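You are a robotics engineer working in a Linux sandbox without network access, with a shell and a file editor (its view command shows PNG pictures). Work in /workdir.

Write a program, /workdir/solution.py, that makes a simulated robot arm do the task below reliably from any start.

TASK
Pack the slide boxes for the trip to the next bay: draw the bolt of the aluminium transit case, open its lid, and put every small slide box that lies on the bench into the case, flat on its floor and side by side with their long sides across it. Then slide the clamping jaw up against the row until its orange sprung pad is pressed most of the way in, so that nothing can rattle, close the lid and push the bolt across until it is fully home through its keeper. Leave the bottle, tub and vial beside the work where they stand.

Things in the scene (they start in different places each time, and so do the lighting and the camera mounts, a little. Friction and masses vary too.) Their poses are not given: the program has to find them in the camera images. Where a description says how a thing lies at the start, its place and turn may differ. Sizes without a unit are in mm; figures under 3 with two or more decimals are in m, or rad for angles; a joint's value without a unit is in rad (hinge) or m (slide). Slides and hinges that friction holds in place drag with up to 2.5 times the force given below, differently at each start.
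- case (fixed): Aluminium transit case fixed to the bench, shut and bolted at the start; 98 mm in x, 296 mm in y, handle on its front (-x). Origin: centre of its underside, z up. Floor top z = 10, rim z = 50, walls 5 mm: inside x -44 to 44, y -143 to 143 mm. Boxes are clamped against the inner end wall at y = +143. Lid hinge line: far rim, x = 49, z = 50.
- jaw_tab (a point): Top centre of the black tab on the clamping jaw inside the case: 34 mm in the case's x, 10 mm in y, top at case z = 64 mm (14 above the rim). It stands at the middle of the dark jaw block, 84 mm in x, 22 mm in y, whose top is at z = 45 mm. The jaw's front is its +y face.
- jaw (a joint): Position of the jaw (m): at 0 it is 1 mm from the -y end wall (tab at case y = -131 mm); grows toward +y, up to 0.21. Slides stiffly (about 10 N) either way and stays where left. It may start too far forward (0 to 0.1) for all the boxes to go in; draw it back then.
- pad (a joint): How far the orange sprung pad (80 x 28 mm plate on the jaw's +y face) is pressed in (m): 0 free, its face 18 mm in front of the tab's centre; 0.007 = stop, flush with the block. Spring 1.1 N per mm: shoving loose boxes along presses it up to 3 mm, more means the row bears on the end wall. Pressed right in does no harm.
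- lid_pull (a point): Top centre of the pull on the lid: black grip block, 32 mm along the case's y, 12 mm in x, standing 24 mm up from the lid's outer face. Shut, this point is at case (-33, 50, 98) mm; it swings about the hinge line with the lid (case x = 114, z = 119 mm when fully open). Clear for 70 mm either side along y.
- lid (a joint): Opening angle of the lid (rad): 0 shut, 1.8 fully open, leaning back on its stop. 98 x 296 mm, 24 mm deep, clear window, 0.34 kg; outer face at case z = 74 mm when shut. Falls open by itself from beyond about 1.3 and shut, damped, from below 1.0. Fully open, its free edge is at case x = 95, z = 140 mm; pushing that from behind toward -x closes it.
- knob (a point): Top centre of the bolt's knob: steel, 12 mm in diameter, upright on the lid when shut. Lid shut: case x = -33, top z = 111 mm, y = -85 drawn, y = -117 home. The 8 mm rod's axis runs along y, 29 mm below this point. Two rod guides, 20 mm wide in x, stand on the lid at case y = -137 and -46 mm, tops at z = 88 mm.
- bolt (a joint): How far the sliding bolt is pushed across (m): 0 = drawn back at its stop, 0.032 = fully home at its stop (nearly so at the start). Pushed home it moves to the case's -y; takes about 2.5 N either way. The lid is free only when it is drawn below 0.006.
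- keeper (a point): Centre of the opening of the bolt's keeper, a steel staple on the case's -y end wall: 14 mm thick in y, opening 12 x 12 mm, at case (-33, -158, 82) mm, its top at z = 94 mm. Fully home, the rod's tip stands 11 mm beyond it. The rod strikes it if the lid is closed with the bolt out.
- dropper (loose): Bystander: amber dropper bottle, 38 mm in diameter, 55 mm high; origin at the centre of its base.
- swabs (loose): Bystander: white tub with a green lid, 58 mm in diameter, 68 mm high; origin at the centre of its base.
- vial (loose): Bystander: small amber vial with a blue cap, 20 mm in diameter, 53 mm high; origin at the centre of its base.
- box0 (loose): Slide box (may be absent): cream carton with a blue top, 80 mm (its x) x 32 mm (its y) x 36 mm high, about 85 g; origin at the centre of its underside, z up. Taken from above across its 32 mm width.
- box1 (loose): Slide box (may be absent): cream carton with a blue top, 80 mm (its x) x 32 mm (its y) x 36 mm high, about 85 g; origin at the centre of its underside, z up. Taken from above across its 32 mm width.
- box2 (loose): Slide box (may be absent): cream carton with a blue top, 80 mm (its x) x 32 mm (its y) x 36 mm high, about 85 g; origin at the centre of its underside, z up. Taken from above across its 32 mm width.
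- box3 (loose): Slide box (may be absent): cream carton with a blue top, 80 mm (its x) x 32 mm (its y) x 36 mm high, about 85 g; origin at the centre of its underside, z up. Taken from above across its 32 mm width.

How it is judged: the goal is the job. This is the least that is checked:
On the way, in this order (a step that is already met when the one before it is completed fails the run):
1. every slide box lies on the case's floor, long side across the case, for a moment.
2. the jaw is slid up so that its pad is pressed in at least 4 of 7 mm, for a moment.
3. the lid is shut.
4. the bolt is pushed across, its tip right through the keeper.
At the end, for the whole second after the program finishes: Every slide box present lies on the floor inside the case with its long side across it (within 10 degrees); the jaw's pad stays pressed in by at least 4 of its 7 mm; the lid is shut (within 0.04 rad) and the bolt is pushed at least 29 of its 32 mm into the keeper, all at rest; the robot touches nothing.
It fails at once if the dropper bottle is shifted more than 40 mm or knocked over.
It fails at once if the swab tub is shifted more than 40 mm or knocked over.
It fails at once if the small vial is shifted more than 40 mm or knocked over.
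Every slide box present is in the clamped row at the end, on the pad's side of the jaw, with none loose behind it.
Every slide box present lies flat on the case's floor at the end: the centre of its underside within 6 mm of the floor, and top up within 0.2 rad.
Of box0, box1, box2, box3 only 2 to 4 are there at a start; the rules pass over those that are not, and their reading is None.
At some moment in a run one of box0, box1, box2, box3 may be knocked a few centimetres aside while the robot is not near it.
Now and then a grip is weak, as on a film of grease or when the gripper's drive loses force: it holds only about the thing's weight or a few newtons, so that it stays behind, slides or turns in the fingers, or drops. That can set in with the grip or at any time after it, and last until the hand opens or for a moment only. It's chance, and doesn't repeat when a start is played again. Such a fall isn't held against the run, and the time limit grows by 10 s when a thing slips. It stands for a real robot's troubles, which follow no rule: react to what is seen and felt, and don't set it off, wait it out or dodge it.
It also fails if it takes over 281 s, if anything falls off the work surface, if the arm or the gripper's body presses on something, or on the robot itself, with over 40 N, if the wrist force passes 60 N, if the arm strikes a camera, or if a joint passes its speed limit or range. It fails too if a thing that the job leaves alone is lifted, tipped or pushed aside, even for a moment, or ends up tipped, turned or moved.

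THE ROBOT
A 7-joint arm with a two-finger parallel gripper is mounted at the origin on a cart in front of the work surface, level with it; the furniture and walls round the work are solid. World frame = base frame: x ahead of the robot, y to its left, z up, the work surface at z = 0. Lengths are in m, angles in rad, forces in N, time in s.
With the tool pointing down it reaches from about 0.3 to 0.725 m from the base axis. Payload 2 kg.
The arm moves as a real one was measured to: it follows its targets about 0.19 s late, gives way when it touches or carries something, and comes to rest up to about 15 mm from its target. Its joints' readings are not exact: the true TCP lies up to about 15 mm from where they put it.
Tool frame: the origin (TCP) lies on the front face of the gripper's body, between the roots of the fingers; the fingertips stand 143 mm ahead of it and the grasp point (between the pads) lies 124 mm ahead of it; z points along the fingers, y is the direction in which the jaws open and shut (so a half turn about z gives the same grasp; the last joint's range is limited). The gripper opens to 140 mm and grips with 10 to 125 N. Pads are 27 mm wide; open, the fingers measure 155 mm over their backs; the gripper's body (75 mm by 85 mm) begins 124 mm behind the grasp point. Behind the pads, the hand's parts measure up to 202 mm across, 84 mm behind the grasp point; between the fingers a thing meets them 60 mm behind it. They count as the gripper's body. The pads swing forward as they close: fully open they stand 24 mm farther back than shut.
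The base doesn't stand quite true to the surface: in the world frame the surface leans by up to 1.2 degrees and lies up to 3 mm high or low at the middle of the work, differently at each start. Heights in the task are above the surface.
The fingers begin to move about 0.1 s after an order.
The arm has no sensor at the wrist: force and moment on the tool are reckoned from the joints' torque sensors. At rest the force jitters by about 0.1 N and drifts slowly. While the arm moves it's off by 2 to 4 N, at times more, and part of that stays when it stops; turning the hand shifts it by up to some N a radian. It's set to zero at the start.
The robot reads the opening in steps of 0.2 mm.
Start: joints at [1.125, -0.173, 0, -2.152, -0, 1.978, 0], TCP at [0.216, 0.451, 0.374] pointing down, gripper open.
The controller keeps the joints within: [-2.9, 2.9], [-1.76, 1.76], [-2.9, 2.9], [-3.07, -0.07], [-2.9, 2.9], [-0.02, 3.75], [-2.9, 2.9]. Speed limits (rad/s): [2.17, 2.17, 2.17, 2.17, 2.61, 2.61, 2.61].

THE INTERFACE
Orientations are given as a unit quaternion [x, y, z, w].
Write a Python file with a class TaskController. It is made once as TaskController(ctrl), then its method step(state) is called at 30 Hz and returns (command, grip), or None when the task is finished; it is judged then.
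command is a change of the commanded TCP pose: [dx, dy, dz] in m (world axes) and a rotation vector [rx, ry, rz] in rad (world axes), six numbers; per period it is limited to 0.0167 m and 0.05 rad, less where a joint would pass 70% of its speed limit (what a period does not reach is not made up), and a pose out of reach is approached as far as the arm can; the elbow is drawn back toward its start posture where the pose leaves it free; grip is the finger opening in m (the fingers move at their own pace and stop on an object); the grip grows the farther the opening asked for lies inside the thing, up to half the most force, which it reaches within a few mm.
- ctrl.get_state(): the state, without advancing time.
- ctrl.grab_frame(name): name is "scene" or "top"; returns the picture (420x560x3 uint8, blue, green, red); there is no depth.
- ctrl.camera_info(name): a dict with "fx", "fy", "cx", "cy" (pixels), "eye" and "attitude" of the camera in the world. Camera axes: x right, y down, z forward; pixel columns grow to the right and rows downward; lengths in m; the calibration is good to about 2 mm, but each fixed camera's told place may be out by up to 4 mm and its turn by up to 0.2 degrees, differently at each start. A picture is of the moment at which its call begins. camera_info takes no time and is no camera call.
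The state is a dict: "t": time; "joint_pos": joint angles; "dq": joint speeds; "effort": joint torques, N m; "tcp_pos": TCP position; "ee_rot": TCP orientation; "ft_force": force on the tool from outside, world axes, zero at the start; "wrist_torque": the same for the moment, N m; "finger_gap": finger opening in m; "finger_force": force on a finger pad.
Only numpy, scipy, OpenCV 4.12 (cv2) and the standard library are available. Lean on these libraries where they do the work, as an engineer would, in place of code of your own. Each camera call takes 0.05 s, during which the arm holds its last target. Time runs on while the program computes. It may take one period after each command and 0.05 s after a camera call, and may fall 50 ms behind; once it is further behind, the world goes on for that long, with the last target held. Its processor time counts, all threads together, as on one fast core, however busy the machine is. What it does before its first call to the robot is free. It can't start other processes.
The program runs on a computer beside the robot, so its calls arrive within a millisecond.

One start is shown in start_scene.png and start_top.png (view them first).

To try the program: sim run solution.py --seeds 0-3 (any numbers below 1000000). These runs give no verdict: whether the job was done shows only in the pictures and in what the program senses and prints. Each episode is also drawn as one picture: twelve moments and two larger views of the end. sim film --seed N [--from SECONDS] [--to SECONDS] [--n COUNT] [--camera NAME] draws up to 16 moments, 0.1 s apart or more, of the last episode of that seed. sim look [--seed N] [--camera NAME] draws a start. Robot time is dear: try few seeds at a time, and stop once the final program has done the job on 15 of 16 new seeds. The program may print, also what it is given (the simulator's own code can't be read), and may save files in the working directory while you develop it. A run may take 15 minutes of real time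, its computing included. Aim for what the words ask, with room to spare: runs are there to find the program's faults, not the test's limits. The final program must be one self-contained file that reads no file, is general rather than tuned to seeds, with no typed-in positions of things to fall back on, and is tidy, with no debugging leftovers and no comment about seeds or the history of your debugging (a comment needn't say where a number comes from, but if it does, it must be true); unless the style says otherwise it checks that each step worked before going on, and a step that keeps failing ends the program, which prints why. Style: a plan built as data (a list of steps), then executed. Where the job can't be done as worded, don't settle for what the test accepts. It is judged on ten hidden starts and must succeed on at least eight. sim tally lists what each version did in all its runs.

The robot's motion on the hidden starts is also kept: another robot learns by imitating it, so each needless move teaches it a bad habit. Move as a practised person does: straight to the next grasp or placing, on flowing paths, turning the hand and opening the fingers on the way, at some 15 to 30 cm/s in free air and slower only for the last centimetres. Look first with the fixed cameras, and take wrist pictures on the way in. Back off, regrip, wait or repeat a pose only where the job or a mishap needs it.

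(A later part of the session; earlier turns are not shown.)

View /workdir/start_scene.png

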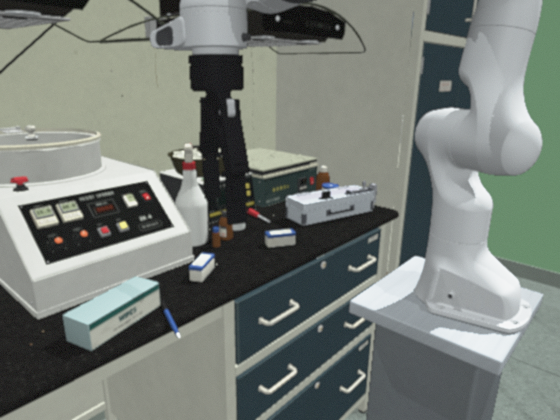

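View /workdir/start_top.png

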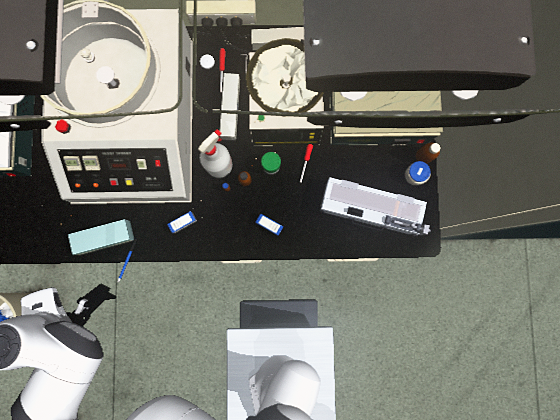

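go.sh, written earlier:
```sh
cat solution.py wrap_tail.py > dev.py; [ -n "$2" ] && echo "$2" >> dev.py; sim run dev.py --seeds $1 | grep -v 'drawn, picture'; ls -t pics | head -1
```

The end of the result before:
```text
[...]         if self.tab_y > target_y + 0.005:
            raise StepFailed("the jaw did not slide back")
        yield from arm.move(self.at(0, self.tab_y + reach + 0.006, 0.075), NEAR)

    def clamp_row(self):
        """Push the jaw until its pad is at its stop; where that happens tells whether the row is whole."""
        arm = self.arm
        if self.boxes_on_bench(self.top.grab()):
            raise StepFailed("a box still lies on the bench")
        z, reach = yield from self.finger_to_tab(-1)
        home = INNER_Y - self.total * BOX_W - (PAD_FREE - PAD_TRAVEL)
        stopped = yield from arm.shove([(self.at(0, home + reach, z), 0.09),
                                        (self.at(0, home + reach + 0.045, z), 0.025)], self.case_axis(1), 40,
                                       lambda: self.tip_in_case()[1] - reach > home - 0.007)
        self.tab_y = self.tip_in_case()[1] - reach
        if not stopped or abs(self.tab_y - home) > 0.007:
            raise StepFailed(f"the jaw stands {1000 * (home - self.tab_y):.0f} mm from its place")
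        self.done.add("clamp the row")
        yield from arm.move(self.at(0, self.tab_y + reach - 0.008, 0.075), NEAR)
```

```bash
cd /workdir && cat -n solution.py | sed -n 1,420p
```

```bash
cd /workdir && cat -n solution.py | sed -n 420,800p
```

```bash
cd /workdir && cat -n solution.py | sed -n 800,1200p; cat go.sh; cat wrap_tail.py; cat ed.py
```

```text
     1	"""Pack the slide boxes into the transit case, clamp them, shut the lid and bolt it.
     2	
     3	The fixed cameras give the bench, the case and the boxes. Where the arm's readings put those
     4	things is learnt on the way: from a picture of the fingertips and from the grips on knob and
     5	pull. The job is a list of steps; each one checks its result and is retried if it fails.
     6	"""
     7	from collections import Counter, namedtuple
     8	
     9	import cv2
    10	import numpy as np
    11	from scipy import ndimage, optimize
    12	from scipy.spatial.transform import Rotation
    13	
    14	cv2.setNumThreads(1)
    15	
    16	# Case, in its own frame (m).
    17	CASE_X, CASE_Y, INNER_X, INNER_Y = 0.049, 0.148, 0.044, 0.143
    18	FLOOR_Z, RIM_Z, LID_Z = 0.010, 0.050, 0.074
    19	KNOB_X, KNOB_HOME_Y, KNOB_DRAWN_Y, KNOB_WIDTH = -0.033, -0.117, -0.085, 0.012
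    20	PULL_X, PULL_Y, PULL_TOP_Z, PULL_LENGTH = -0.033, 0.050, 0.098, 0.032
    21	LID_EDGE_OPEN_X = 0.095
    22	TAB_BACK_Y, TAB_THICKNESS, PAD_FREE, PAD_TRAVEL = -0.131, 0.010, 0.018, 0.007
    23	# Slide box (m).
    24	BOX_L, BOX_W, BOX_H = 0.080, 0.032, 0.036
    25	LABEL_L, LABEL_W, BLUE_DEPTH = 0.060, 0.026, 0.005
    26	# Hand (m).
    27	TIP_AHEAD, FINGER_WIDTH, FINGER_THICKNESS = 0.143, 0.027, 0.0075
    28	FINGER_GIVE = 5e-5                      # m per N by which the opening reads short under load
    29	PUSH_REACH = 0.005                      # from the middle of the shut fingertips to what they push
    30	# How the job is done.
    31	FAST, NEAR, SLOW = 0.28, 0.12, 0.035    # m/s: free air, close to things, feeling for contact
    32	TIP_ABOVE_BASE = 0.013                  # fingertips above the underside of a held box
    33	SLOT_GAP = 0.015                        # room for a finger beside each box as it is put in
    34	ENTRY_LEAN = np.radians(17)             # a box enters the case near end first
    35	ROLL_LEAN = np.radians(65)              # turned this far, a box on its side drops onto its base
    36	CARRY_Z = 0.108                         # fingertip height at which a held box clears everything
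    37	UPRIGHT_REACH = 0.555                   # farther out the wrist leans back from the overhead rack
    38	LOOKOUT = np.array([0.26, -0.22, 0.17, -0.5, 0.0])      # a hand pose that hides nothing on the bench
    39	BUMP_FORCE = 30.0                       # N: more than this, unasked for, ends a step
    40	FINGER_ROOM = 0.018                     # the least gap beside a box that a finger is put into
    41	
    42	UP = np.array([0.0, 0.0, 1.0])
    43	
    44	
    45	class StepFailed(Exception):
    46	    """A step's check did not pass."""
    47	
    48	
    49	def turn(yaw):
    50	    c, s = np.cos(yaw), np.sin(yaw)
    51	    return np.array([[c, -s, 0.0], [s, c, 0.0], [0.0, 0.0, 1.0]])
    52	
    53	
    54	def wrap_half(angle):
    55	    """The angle modulo half a turn, in [-pi/2, pi/2)."""
    56	    return (angle + np.pi / 2) % np.pi - np.pi / 2
    57	
    58	
    59	def grip_yaw(yaw):
    60	    """Of the two hand turns that give the same grip, the one nearer to the case's and easy on the wrist."""
    61	    return wrap_half(yaw + 0.15) - 0.15
    62	
    63	
    64	def block_corners(low, high):
    65	    return np.array([[x, y, z] for x in (low[0], high[0]) for y in (low[1], high[1])
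    66	                     for z in (low[2], high[2])])
    67	
    68	
    69	class Bench:
    70	    """The work surface. A thing's pose on it is (x, y, yaw)."""
    71	
    72	    def __init__(self, plane=(0.0, 0.0, 0.0)):
    73	        self.plane = np.asarray(plane)      # z = plane . (1, x, y)
    74	
    75	    def height(self, xy):
    76	        return self.plane[0] + np.asarray(xy)[..., :2] @ self.plane[1:]
    77	
    78	    def place(self, pose, points):
    79	        """World positions of points given in a thing's frame."""
    80	        world = np.asarray(points, float) @ turn(pose[2]).T + [pose[0], pose[1], 0.0]
    81	        world[..., 2] += self.height(world)
    82	        return world
    83	
    84	    def local(self, pose, point):
    85	        """A world point in a thing's frame."""
    86	        return (point - [pose[0], pose[1], self.height(point)]) @ turn(pose[2])
    87	
    88	
    89	# ---------------------------------------------------------------------------------- vision
    90	
    91	class Camera:
    92	    def __init__(self, ctrl, name):
    93	        info = ctrl.camera_info(name)
    94	        self.ctrl, self.name = ctrl, name
    95	        self.focal = np.array([info["fx"], info["fy"]])
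    96	        self.centre = np.array([info["cx"], info["cy"]])
    97	        self.eye = np.array(info["eye"])
    98	        self.axes = Rotation.from_quat(info["attitude"]).as_matrix()
    99	
   100	    def grab(self):
   101	        return self.ctrl.grab_frame(self.name).astype(np.float32)
   102	
   103	    def project(self, points):
   104	        seen = (np.asarray(points) - self.eye) @ self.axes
   105	        return seen[..., :2] / seen[..., 2:] * self.focal + self.centre
   106	
   107	    def gradient(self, point):
   108	        """Pixels moved per metre along each world axis (2 x 3)."""
   109	        return (self.project(point + 1e-3 * np.eye(3)) - self.project(point)).T / 1e-3
   110	
   111	    def lift(self, pixels, bench, height):
   112	        """World points seen at these pixels, a given height above the bench."""
   113	        flat = (np.asarray(pixels, float) - self.centre) / self.focal
   114	        rays = np.concatenate([flat, np.ones_like(flat[..., :1])], -1) @ self.axes.T
   115	        fall = rays[..., 2] - rays[..., :2] @ bench.plane[1:]
   116	        return self.eye + rays * ((bench.height(self.eye) + height - self.eye[2]) / fall)[..., None]
   117	
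   118	
   119	def sample(image, pixels):
   120	    return ndimage.map_coordinates(image, [pixels[..., 1], pixels[..., 0]], order=1, mode="nearest")
   121	
   122	
   123	def standing_out(channel):
   124	    """How much brighter each pixel is than the broad surface round it, whatever the glare or shade."""
   125	    return cv2.morphologyEx(cv2.medianBlur(channel.astype(np.uint8), 3), cv2.MORPH_TOPHAT, np.ones((45, 45), np.uint8))
   126	
   127	
   128	def clutter(image):
   129	    """Mask of the things in the top picture."""
   130	    amber = cv2.blur(image[..., 2] - image[..., 0], (3, 3)) > 25
   131	    return (standing_out(image.max(2)) > 32) | amber
   132	
   133	
   134	def bare_bench(image):
   135	    return ~clutter(image) & (image.max(2) < 90)
   136	
   137	
   138	def edge_model(*edges):
   139	    """Points along (start, end, direction toward the darker side) edges, with that direction."""
   140	    points, darker = [], []
   141	    for start, end, direction in edges:
   142	        count = max(5, int(np.linalg.norm(np.subtract(end, start)) / 0.004))
   143	        points.append(np.linspace(start, end, count))
   144	        darker.append(np.tile(direction, (count, 1)))
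   145	    return np.vstack(points), np.vstack(darker)
   146	
   147	
   148	LID_FROM_ABOVE = edge_model(
   149	    ((CASE_X, -0.140, LID_Z), (CASE_X, -0.115, LID_Z), (1, 0, 0)),
   150	    ((CASE_X, -0.050, LID_Z), (CASE_X, 0.050, LID_Z), (1, 0, 0)),
   151	    ((CASE_X, 0.115, LID_Z), (CASE_X, 0.140, LID_Z), (1, 0, 0)),
   152	    ((-CASE_X, -0.030, LID_Z), (-CASE_X, 0.020, LID_Z), (-1, 0, 0)),
   153	    ((-CASE_X, 0.080, LID_Z), (-CASE_X, 0.140, LID_Z), (-1, 0, 0)),
   154	    ((-0.040, CASE_Y, LID_Z), (0.040, CASE_Y, LID_Z), (0, 1, 0)),
   155	    ((-0.005, -CASE_Y, LID_Z), (0.040, -CASE_Y, LID_Z), (0, -1, 0)))
   156	CASE_FROM_SIDE = edge_model(
   157	    ((-CASE_X, -0.110, 0), (-CASE_X, 0.125, 0), (0, 0, -1)),
   158	    ((-0.030, CASE_Y, 0), (0.030, CASE_Y, 0), (0, 0, -1)),
   159	    ((CASE_X, CASE_Y, 0.035), (CASE_X, CASE_Y, 0.068), (1, 0, 0)),
   160	    ((CASE_X, -0.140, LID_Z), (CASE_X, 0.140, LID_Z), (0, 0, 1)),
   161	    ((-0.040, CASE_Y, LID_Z), (0.040, CASE_Y, LID_Z), (0, 0, -1)),
   162	    ((-CASE_X, -0.030, LID_Z), (-CASE_X, 0.020, LID_Z), (0, 0, -1)),
   163	    ((-CASE_X, 0.080, LID_Z), (-CASE_X, 0.140, LID_Z), (0, 0, -1)))
   164	
   165	
   166	def rectangle_model(length, width, z):
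   167	    a, b = length / 2, width / 2
   168	    return edge_model(*[((-0.85 * a, s * b, z), (0.85 * a, s * b, z), (0, s, 0)) for s in (1, -1)],
   169	                      *[((s * a, -0.7 * b, z), (s * a, 0.7 * b, z), (s, 0, 0)) for s in (1, -1)])
   170	
   171	
   172	def fit_edges(image, model, to_pixels, guess, reaches):
   173	    """Fit parameters so that to_pixels(parameters, points) lies on the picture's edges.
   174	
   175	    Returns the parameters and the share of model points that found their edge.
   176	    """
   177	    points, darker = model
   178	    params = np.append(guess, 0.0)      # the last one takes up the bloom of bright faces
   179	    for reach in reaches:
   180	        pixels = to_pixels(params[:-1], points)
   181	        along = np.gradient(pixels, axis=0)
   182	        along = np.where(np.linalg.norm(along, axis=1, keepdims=True) < 3, along, np.nan)
   183	        normals = along[:, ::-1] * [1, -1] / np.linalg.norm(along, axis=1, keepdims=True)
   184	        normals *= np.sign(((to_pixels(params[:-1], points + 1e-3 * darker) - pixels) * normals).sum(1))[:, None]
   185	        usable = np.isfinite(normals[:, 0])
   186	        normals = np.nan_to_num(normals)
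   187	        steps = np.arange(-reach, reach + 0.01, 0.25)
   188	        profile = sample(image, pixels[:, None] + steps[None, :, None] * normals[:, None])
   189	        drop, where = profile[:, :-4] - profile[:, 4:], steps[2:-2]
   190	        weight = np.clip(drop, 0, None) * (np.abs(where - where[drop.argmax(1), None]) < 1.01)
   191	        found = pixels + normals * ((weight * where).sum(1) / (weight.sum(1) + 1e-9))[:, None]
   192	        strong = usable & (drop.max(1) > 15)
   193	        if strong.sum() < 2 * len(params):
   194	            return params[:-1], 0.0
   195	
   196	        def misses(p):
   197	            return (((to_pixels(p[:-1], points) - found) * normals).sum(1) + p[-1])[strong]
   198	
   199	        fit = optimize.least_squares(misses, params, loss="cauchy", f_scale=0.2 * reach,
   200	                                     x_scale="jac", max_nfev=8)
   201	        params = fit.x
   202	    return params[:-1], (np.abs(fit.fun) < 0.8).sum() / usable.sum()
   203	
   204	
   205	def bright_rectangles(mask, camera, bench, height, least_pixels, thinnest=3):
   206	    """(pose, length, width) of the rectangle round each blob; yaw is along the length."""
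   207	    mask = cv2.morphologyEx(mask.astype(np.uint8), cv2.MORPH_OPEN, np.ones((thinnest, thinnest), np.uint8))
   208	    for outline in cv2.findContours(mask, cv2.RETR_LIST, cv2.CHAIN_APPROX_NONE)[0]:
   209	        if len(outline) >= least_pixels:
   210	            world = camera.lift(outline[:, 0], bench, height)[:, :2]
   211	            (x, y), (a, b), angle = cv2.minAreaRect((1000 * world).astype(np.float32))
   212	            yaw = wrap_half(np.radians(angle if a > b else angle + 90))
   213	            yield np.array([x / 1000, y / 1000, yaw]), max(a, b) / 1000, min(a, b) / 1000
   214	
   215	
   216	def find_case(image, camera, bench):
   217	    """Pose of the shut case in the top picture, or None."""
   218	    white = image.min(2)
   219	    for mask in (white > 150, standing_out(white) > 70):
   220	        mask = cv2.morphologyEx(mask.astype(np.uint8), cv2.MORPH_CLOSE, np.ones((3, 3), np.uint8))
   221	        for pose, length, width in bright_rectangles(mask, camera, bench, LID_Z, 150):
   222	            if not (0.28 < length < 0.36 and 0.08 < width < 0.14):
   223	                continue
   224	            yaw = wrap_half(pose[2] + np.pi / 2)        # the handle faces the robot
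   225	            centre = pose[:2] + turn(yaw)[:2, 1] * (length / 2 - CASE_Y)
   226	            pose, share = fit_edges(white, LID_FROM_ABOVE, lambda p, x: camera.project(bench.place(p, x)),
   227	                                    [*centre, yaw], (6, 3, 2))
   228	            marks = [[PULL_X, PULL_Y, PULL_TOP_Z], [PULL_X, PULL_Y - 0.05, LID_Z], [PULL_X, PULL_Y + 0.05, LID_Z]]
   229	            pull, *lid = sample(white, camera.project(bench.place(pose, marks)))
   230	            if share > 0.7 and pull < 0.5 * min(lid):
   231	                return pose
   232	    return None
   233	
   234	
   235	def find_boxes(image, camera, bench, base=0.0):
   236	    """Poses of the upright boxes in the top picture: white labels with blue at both ends.
   237	
   238	    A fourth figure is the label's seen length over its true one; a tilted box looks short.
   239	    """
   240	    red, blue = image[..., 2], image[..., 0] - image[..., 2]
   241	    top = base + BOX_H
   242	    model = rectangle_model(LABEL_L, LABEL_W, top)
   243	    boxes = []
   244	    for pose, length, width in bright_rectangles((red > 115) & (blue < 35), camera, bench, top, 35):
   245	        if not (0.042 < length < 0.072 and 0.015 < width < 0.034):
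   246	            continue
   247	        ends = [[s * (length / 2 + 0.005), y, top] for s in (1, -1) for y in (-0.008, 0, 0.008)]
   248	        if np.mean(sample(blue, camera.project(bench.place(pose, ends))) > 40) < 0.8:
   249	            continue
   250	        boxes.append(fit_edges(red, model, lambda p, x: camera.project(bench.place(p, x * [p[3], 1, 1])),
   251	                               [*pose, length / LABEL_L], (2,))[0])
   252	    return boxes
   253	
   254	
   255	def silhouette(camera, bench, pose, low, high, shape):
   256	    """Mask of a block given in a thing's frame."""
   257	    mask = np.zeros(shape[:2], np.uint8)
   258	    pixels = camera.project(bench.place(pose, block_corners(low, high)))
   259	    return cv2.fillConvexPoly(mask, cv2.convexHull(np.round(pixels).astype(np.int32)), 1) > 0
   260	
   261	
   262	def box_silhouette(camera, bench, pose, shape, margin):
   263	    half = np.array([BOX_L, BOX_W]) / 2 + margin
   264	    return silhouette(camera, bench, pose, (*-half, 0.0), (*half, BOX_H), shape)
   265	
   266	
   267	def find_toppled(image, camera, bench, region):
   268	    """(pose, length) of boxes that are not upright in a region of the top picture.
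   269	
   270	    A box on its side shows its blue lid toward the pose's +y.
   271	    """
   272	    blue = image[..., 0] - image[..., 2]
   273	    found = []
   274	    for pose, length, width in bright_rectangles((image[..., 0] > 110) & region, camera, bench, BOX_W, 25, 5):
   275	        if 0.020 < width < 0.048 and length < 0.095:
   276	            edge = np.array([[x, y, BOX_W] for x in np.linspace(-0.3, 0.3, 7) * length for y in (0.012, 0.015, 0.018)])
   277	            left, right = (sample(blue, camera.project(bench.place(pose, edge * [1, s, 1]))).mean() for s in (1, -1))
   278	            found.append((pose + [0, 0, np.pi * (right > left)], length))
   279	    return found
   280	
   281	
   282	def find_tab(image, camera, bench, case, least=40):
   283	    """Case y of the jaw's tab, from the orange pad in the top picture, or None."""
   284	    ys = np.arange(-INNER_Y, INNER_Y, 0.001)
   285	    grid = np.stack(np.broadcast_arrays(np.linspace(-0.012, 0.025, 14)[None], ys[:, None], 0.040), -1)
   286	    orange = np.median(sample(image[..., 2] - image[..., 0], camera.project(bench.place(case, grid))), axis=1)
   287	    orange = ndimage.gaussian_filter1d(orange, 2.0) - ndimage.median_filter(orange, 41)
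   288	    return ys[orange.argmax()] - (PAD_FREE - PAD_TRAVEL / 2) if orange.max() > least else None
   289	
   290	
   291	def match_shape(feature, layers, reach, cut_top=0):
   292	    """Pixel shift and score of the best match of a drawing made of (convex outline, value) layers."""
   293	    fine = 4
   294	    outline = np.vstack([pixels for pixels, _ in layers])
   295	    low = np.floor(outline.min(0)).astype(int) - 2 + [0, cut_top]
   296	    size = np.ceil(outline.max(0)).astype(int) + 3 - low
   297	    drawing = np.zeros(size[::-1] * fine, np.float32)
   298	    for pixels, value in layers:
   299	        hull = cv2.convexHull(np.round(((pixels - low + 0.5) * fine - 0.5) * 16).astype(np.int32))
   300	        cv2.fillConvexPoly(drawing, hull, value, shift=4)
   301	    drawing = cv2.GaussianBlur(drawing, (0, 0), 0.8 * fine)
   302	    window = cv2.getRectSubPix(np.ascontiguousarray(feature), tuple(map(int, size + 2 * reach)),
   303	                               tuple(map(float, low + (size - 1) / 2)))
   304	    window = cv2.resize(window, None, fx=fine, fy=fine, interpolation=cv2.INTER_CUBIC)
   305	    _, score, _, at = cv2.minMaxLoc(cv2.matchTemplate(window, drawing, cv2.TM_CCOEFF_NORMED))
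   306	    return np.array(at) / fine - reach, score
   307	
   308	
   309	def match_box(image, camera, bench, pose, base=0.0):
   310	    """Shift and score of a box's blue lid in the scene picture."""
   311	    lid = block_corners((-BOX_L / 2, -BOX_W / 2, BOX_H - BLUE_DEPTH), (BOX_L / 2, BOX_W / 2, BOX_H))
   312	    label = block_corners((-LABEL_L / 2, -LABEL_W / 2, BOX_H), (LABEL_L / 2, LABEL_W / 2, BOX_H))
   313	    layers = [(camera.project(bench.place(pose, part + base * UP)), value) for part, value in ((lid, 1.0), (label, 0.0))]
   314	    return match_shape(np.clip(image[..., 0] - image[..., 2], 0, None), layers, 8)
   315	
   316	
   317	def lid_is_shut(image, background, camera, bench, case):
   318	    """Whether the pull stands in the scene picture where it stood at the start."""
   319	    centre = tuple(map(float, camera.project(bench.place(case, [PULL_X, PULL_Y, LID_Z + 0.005]))))
   320	    then = cv2.getRectSubPix(background.mean(2), (25, 15), centre)
   321	    now = cv2.getRectSubPix(image.mean(2), (27, 17), centre)
   322	    return cv2.matchTemplate(now, then, cv2.TM_CCOEFF_NORMED).max() > 0.85
   323	
   324	
   325	def room_beside(things, camera, bench, pose, half_width):
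   326	    """Distance to the nearest of the masked things on a box's -y and +y side, where the fingers go down."""
   327	    gaps = np.arange(0.008, 0.041, 0.002)
   328	    room = []
   329	    for side in (-1, 1):
   330	        grid = np.stack(np.broadcast_arrays(np.linspace(-0.019, 0.019, 13)[None],
   331	                                            side * (half_width + gaps[:, None]), BOX_H / 2), -1)
   332	        taken = (sample(things.astype(np.float32), camera.project(bench.place(pose, grid))) > 0.5).sum(1) > 1
   333	        room.append(gaps[taken.argmax()] if taken.any() else gaps[-1])
   334	    return np.array(room)
   335	
   336	
   337	def match_case(image, camera, bench, case):
   338	    """Shift of the shut case in the scene picture, as a function of case y, and the share of edges found."""
   339	    def shift(p, y):
   340	        return p[:2] + np.multiply.outer(y / CASE_Y, [0.0, p[2]])
   341	
   342	    params, share = fit_edges(image.mean(2), CASE_FROM_SIDE,
   343	                              lambda p, x: camera.project(bench.place(case, x)) + shift(p, x[:, 1]),
   344	                              np.zeros(3), (7, 4, 2))
   345	    return (lambda y: shift(params, y)), share
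   346	
   347	
   348	def level_bench(image, scene, top, case, boxes):
   349	    """The bench plane that makes the scene picture agree with poses found from above at z = 0."""
   350	    level = Bench()
   351	    case_shift, share = match_case(image, scene, level, case)
   352	    marks = [(level.place(case, [0, y, RIM_Z]), case_shift(y)) for y in (-0.1, 0.1) if share > 0.4]
   353	    for pose in boxes:
   354	        shift, score = match_box(image, scene, level, pose)
   355	        if score > 0.65:
   356	            marks.append((level.place(pose, [0, 0, BOX_H]), shift))
   357	    rows, heights = [[0.1, 0.045, 0], [0, 0.1, 0], [0, 0, 0.1]], [0.0, 0.0, 0.0]    # roughly level
   358	    for point, shift in marks:
   359	        ray = (top.eye - point) / (top.eye[2] - point[2])
   360	        rows.append([1.0, point[0], point[1]])
   361	        heights.append(shift[1] / (scene.gradient(point) @ ray)[1])
   362	    return Bench(np.linalg.lstsq(np.array(rows), np.array(heights), rcond=None)[0])
   363	
   364	
   365	def match_fingers(image, background, camera, state):
   366	    """Shift and score of the dark fingertips against the wall in the scene picture."""
   367	    gap = state["finger_gap"]
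   368	    end = TIP_AHEAD - tip_setback(gap)
   369	    attitude = Rotation.from_quat(state["ee_rot"])
   370	    layers = []
   371	    for side in (1, -1):
   372	        finger = block_corners((-FINGER_WIDTH / 2, side * gap / 2, end - 0.050),
   373	                               (FINGER_WIDTH / 2, side * (gap / 2 + FINGER_THICKNESS), end))
   374	        layers.append((camera.project(state["tcp_pos"] + attitude.apply(finger)), 1.0))
   375	    shade = np.clip(1 - image.mean(2) / (background.mean(2) + 1), 0, 1)
   376	    return match_shape(shade, layers, 8, cut_top=10)
   377	
   378	
   379	# ------------------------------------------------------------------------------------- arm
   380	
   381	def tip_setback(gap):
   382	    """How far the fingertips stand behind their shut position (they swing on 0.1 m links)."""
   383	    return 0.1 * (np.sqrt(1 - 0.049 ** 2) - np.sqrt(1 - (gap / 0.2 - 0.049) ** 2))
   384	
   385	
   386	def hand_attitude(yaw, lean):
   387	    """Hand pointing down; a positive lean tips the fingers toward the hand's +x."""
   388	    return Rotation.from_euler("ZYX", [yaw, -lean, np.pi])
   389	
   390	
   391	def tip_jacobian(joints):
   392	    links = ((0, 0.333, 0), (0, 0, -1), (0, 0.316, 1), (0.0825, 0, 1), (-0.0825, 0.384, -1), (0, 0, 1),
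   393	             (0.088, 0.2078 + TIP_AHEAD, 1))
   394	    origin, axes, origins, spins = np.zeros(3), np.eye(3), [], []
   395	    for (offset, length, twist), angle in zip(links, joints):
   396	        origin = origin + axes[:, 0] * offset
   397	        if twist:
   398	            axes = axes @ [[1, 0, 0], [0, 0, -twist], [0, twist, 0]]
   399	        origin, axes = origin + axes[:, 2] * length, axes @ turn(angle)
   400	        origins.append(origin)
   401	        spins.append(axes[:, 2])
   402	    return np.vstack([np.cross(spins, origin - np.array(origins)).T, np.transpose(spins)])
   403	
   404	
   405	class Arm:
   406	    """Leads the fingertips along smoothed paths. A hand pose is (x, y, z, yaw, lean).
   407	
   408	    The arm is soft and its joints stick, so the command is the path plus a lead, a push
   409	    against joint friction and a PI correction. Motions are generators that yield once a period.
   410	    """
   411	
   412	    PERIOD, DELAY = 1 / 30, 0.183
   413	    GAIN_P, GAIN_I = 0.8, 2.5
   414	    TURN_RATE, CALM_SPEED = 1.25, 0.06
   415	    STICTION = np.array([0.0035, 0.0015, 0.003, 0.0025, 0.017, 0.010, 0.016])      # rad
   416	    DRAG = np.array([0.05, 0.125, 0.055, 0.11, 0.05, 0.12, 0.07])                      # s
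   417	    BLEND_LAGS = np.linspace(0.0, 0.5, 31)
   418	    BLEND_WEIGHTS = np.sqrt(np.hanning(33)[1:-1]) / np.sqrt(np.hanning(33)).sum()
   419	
   420	    def __init__(self, state):
```

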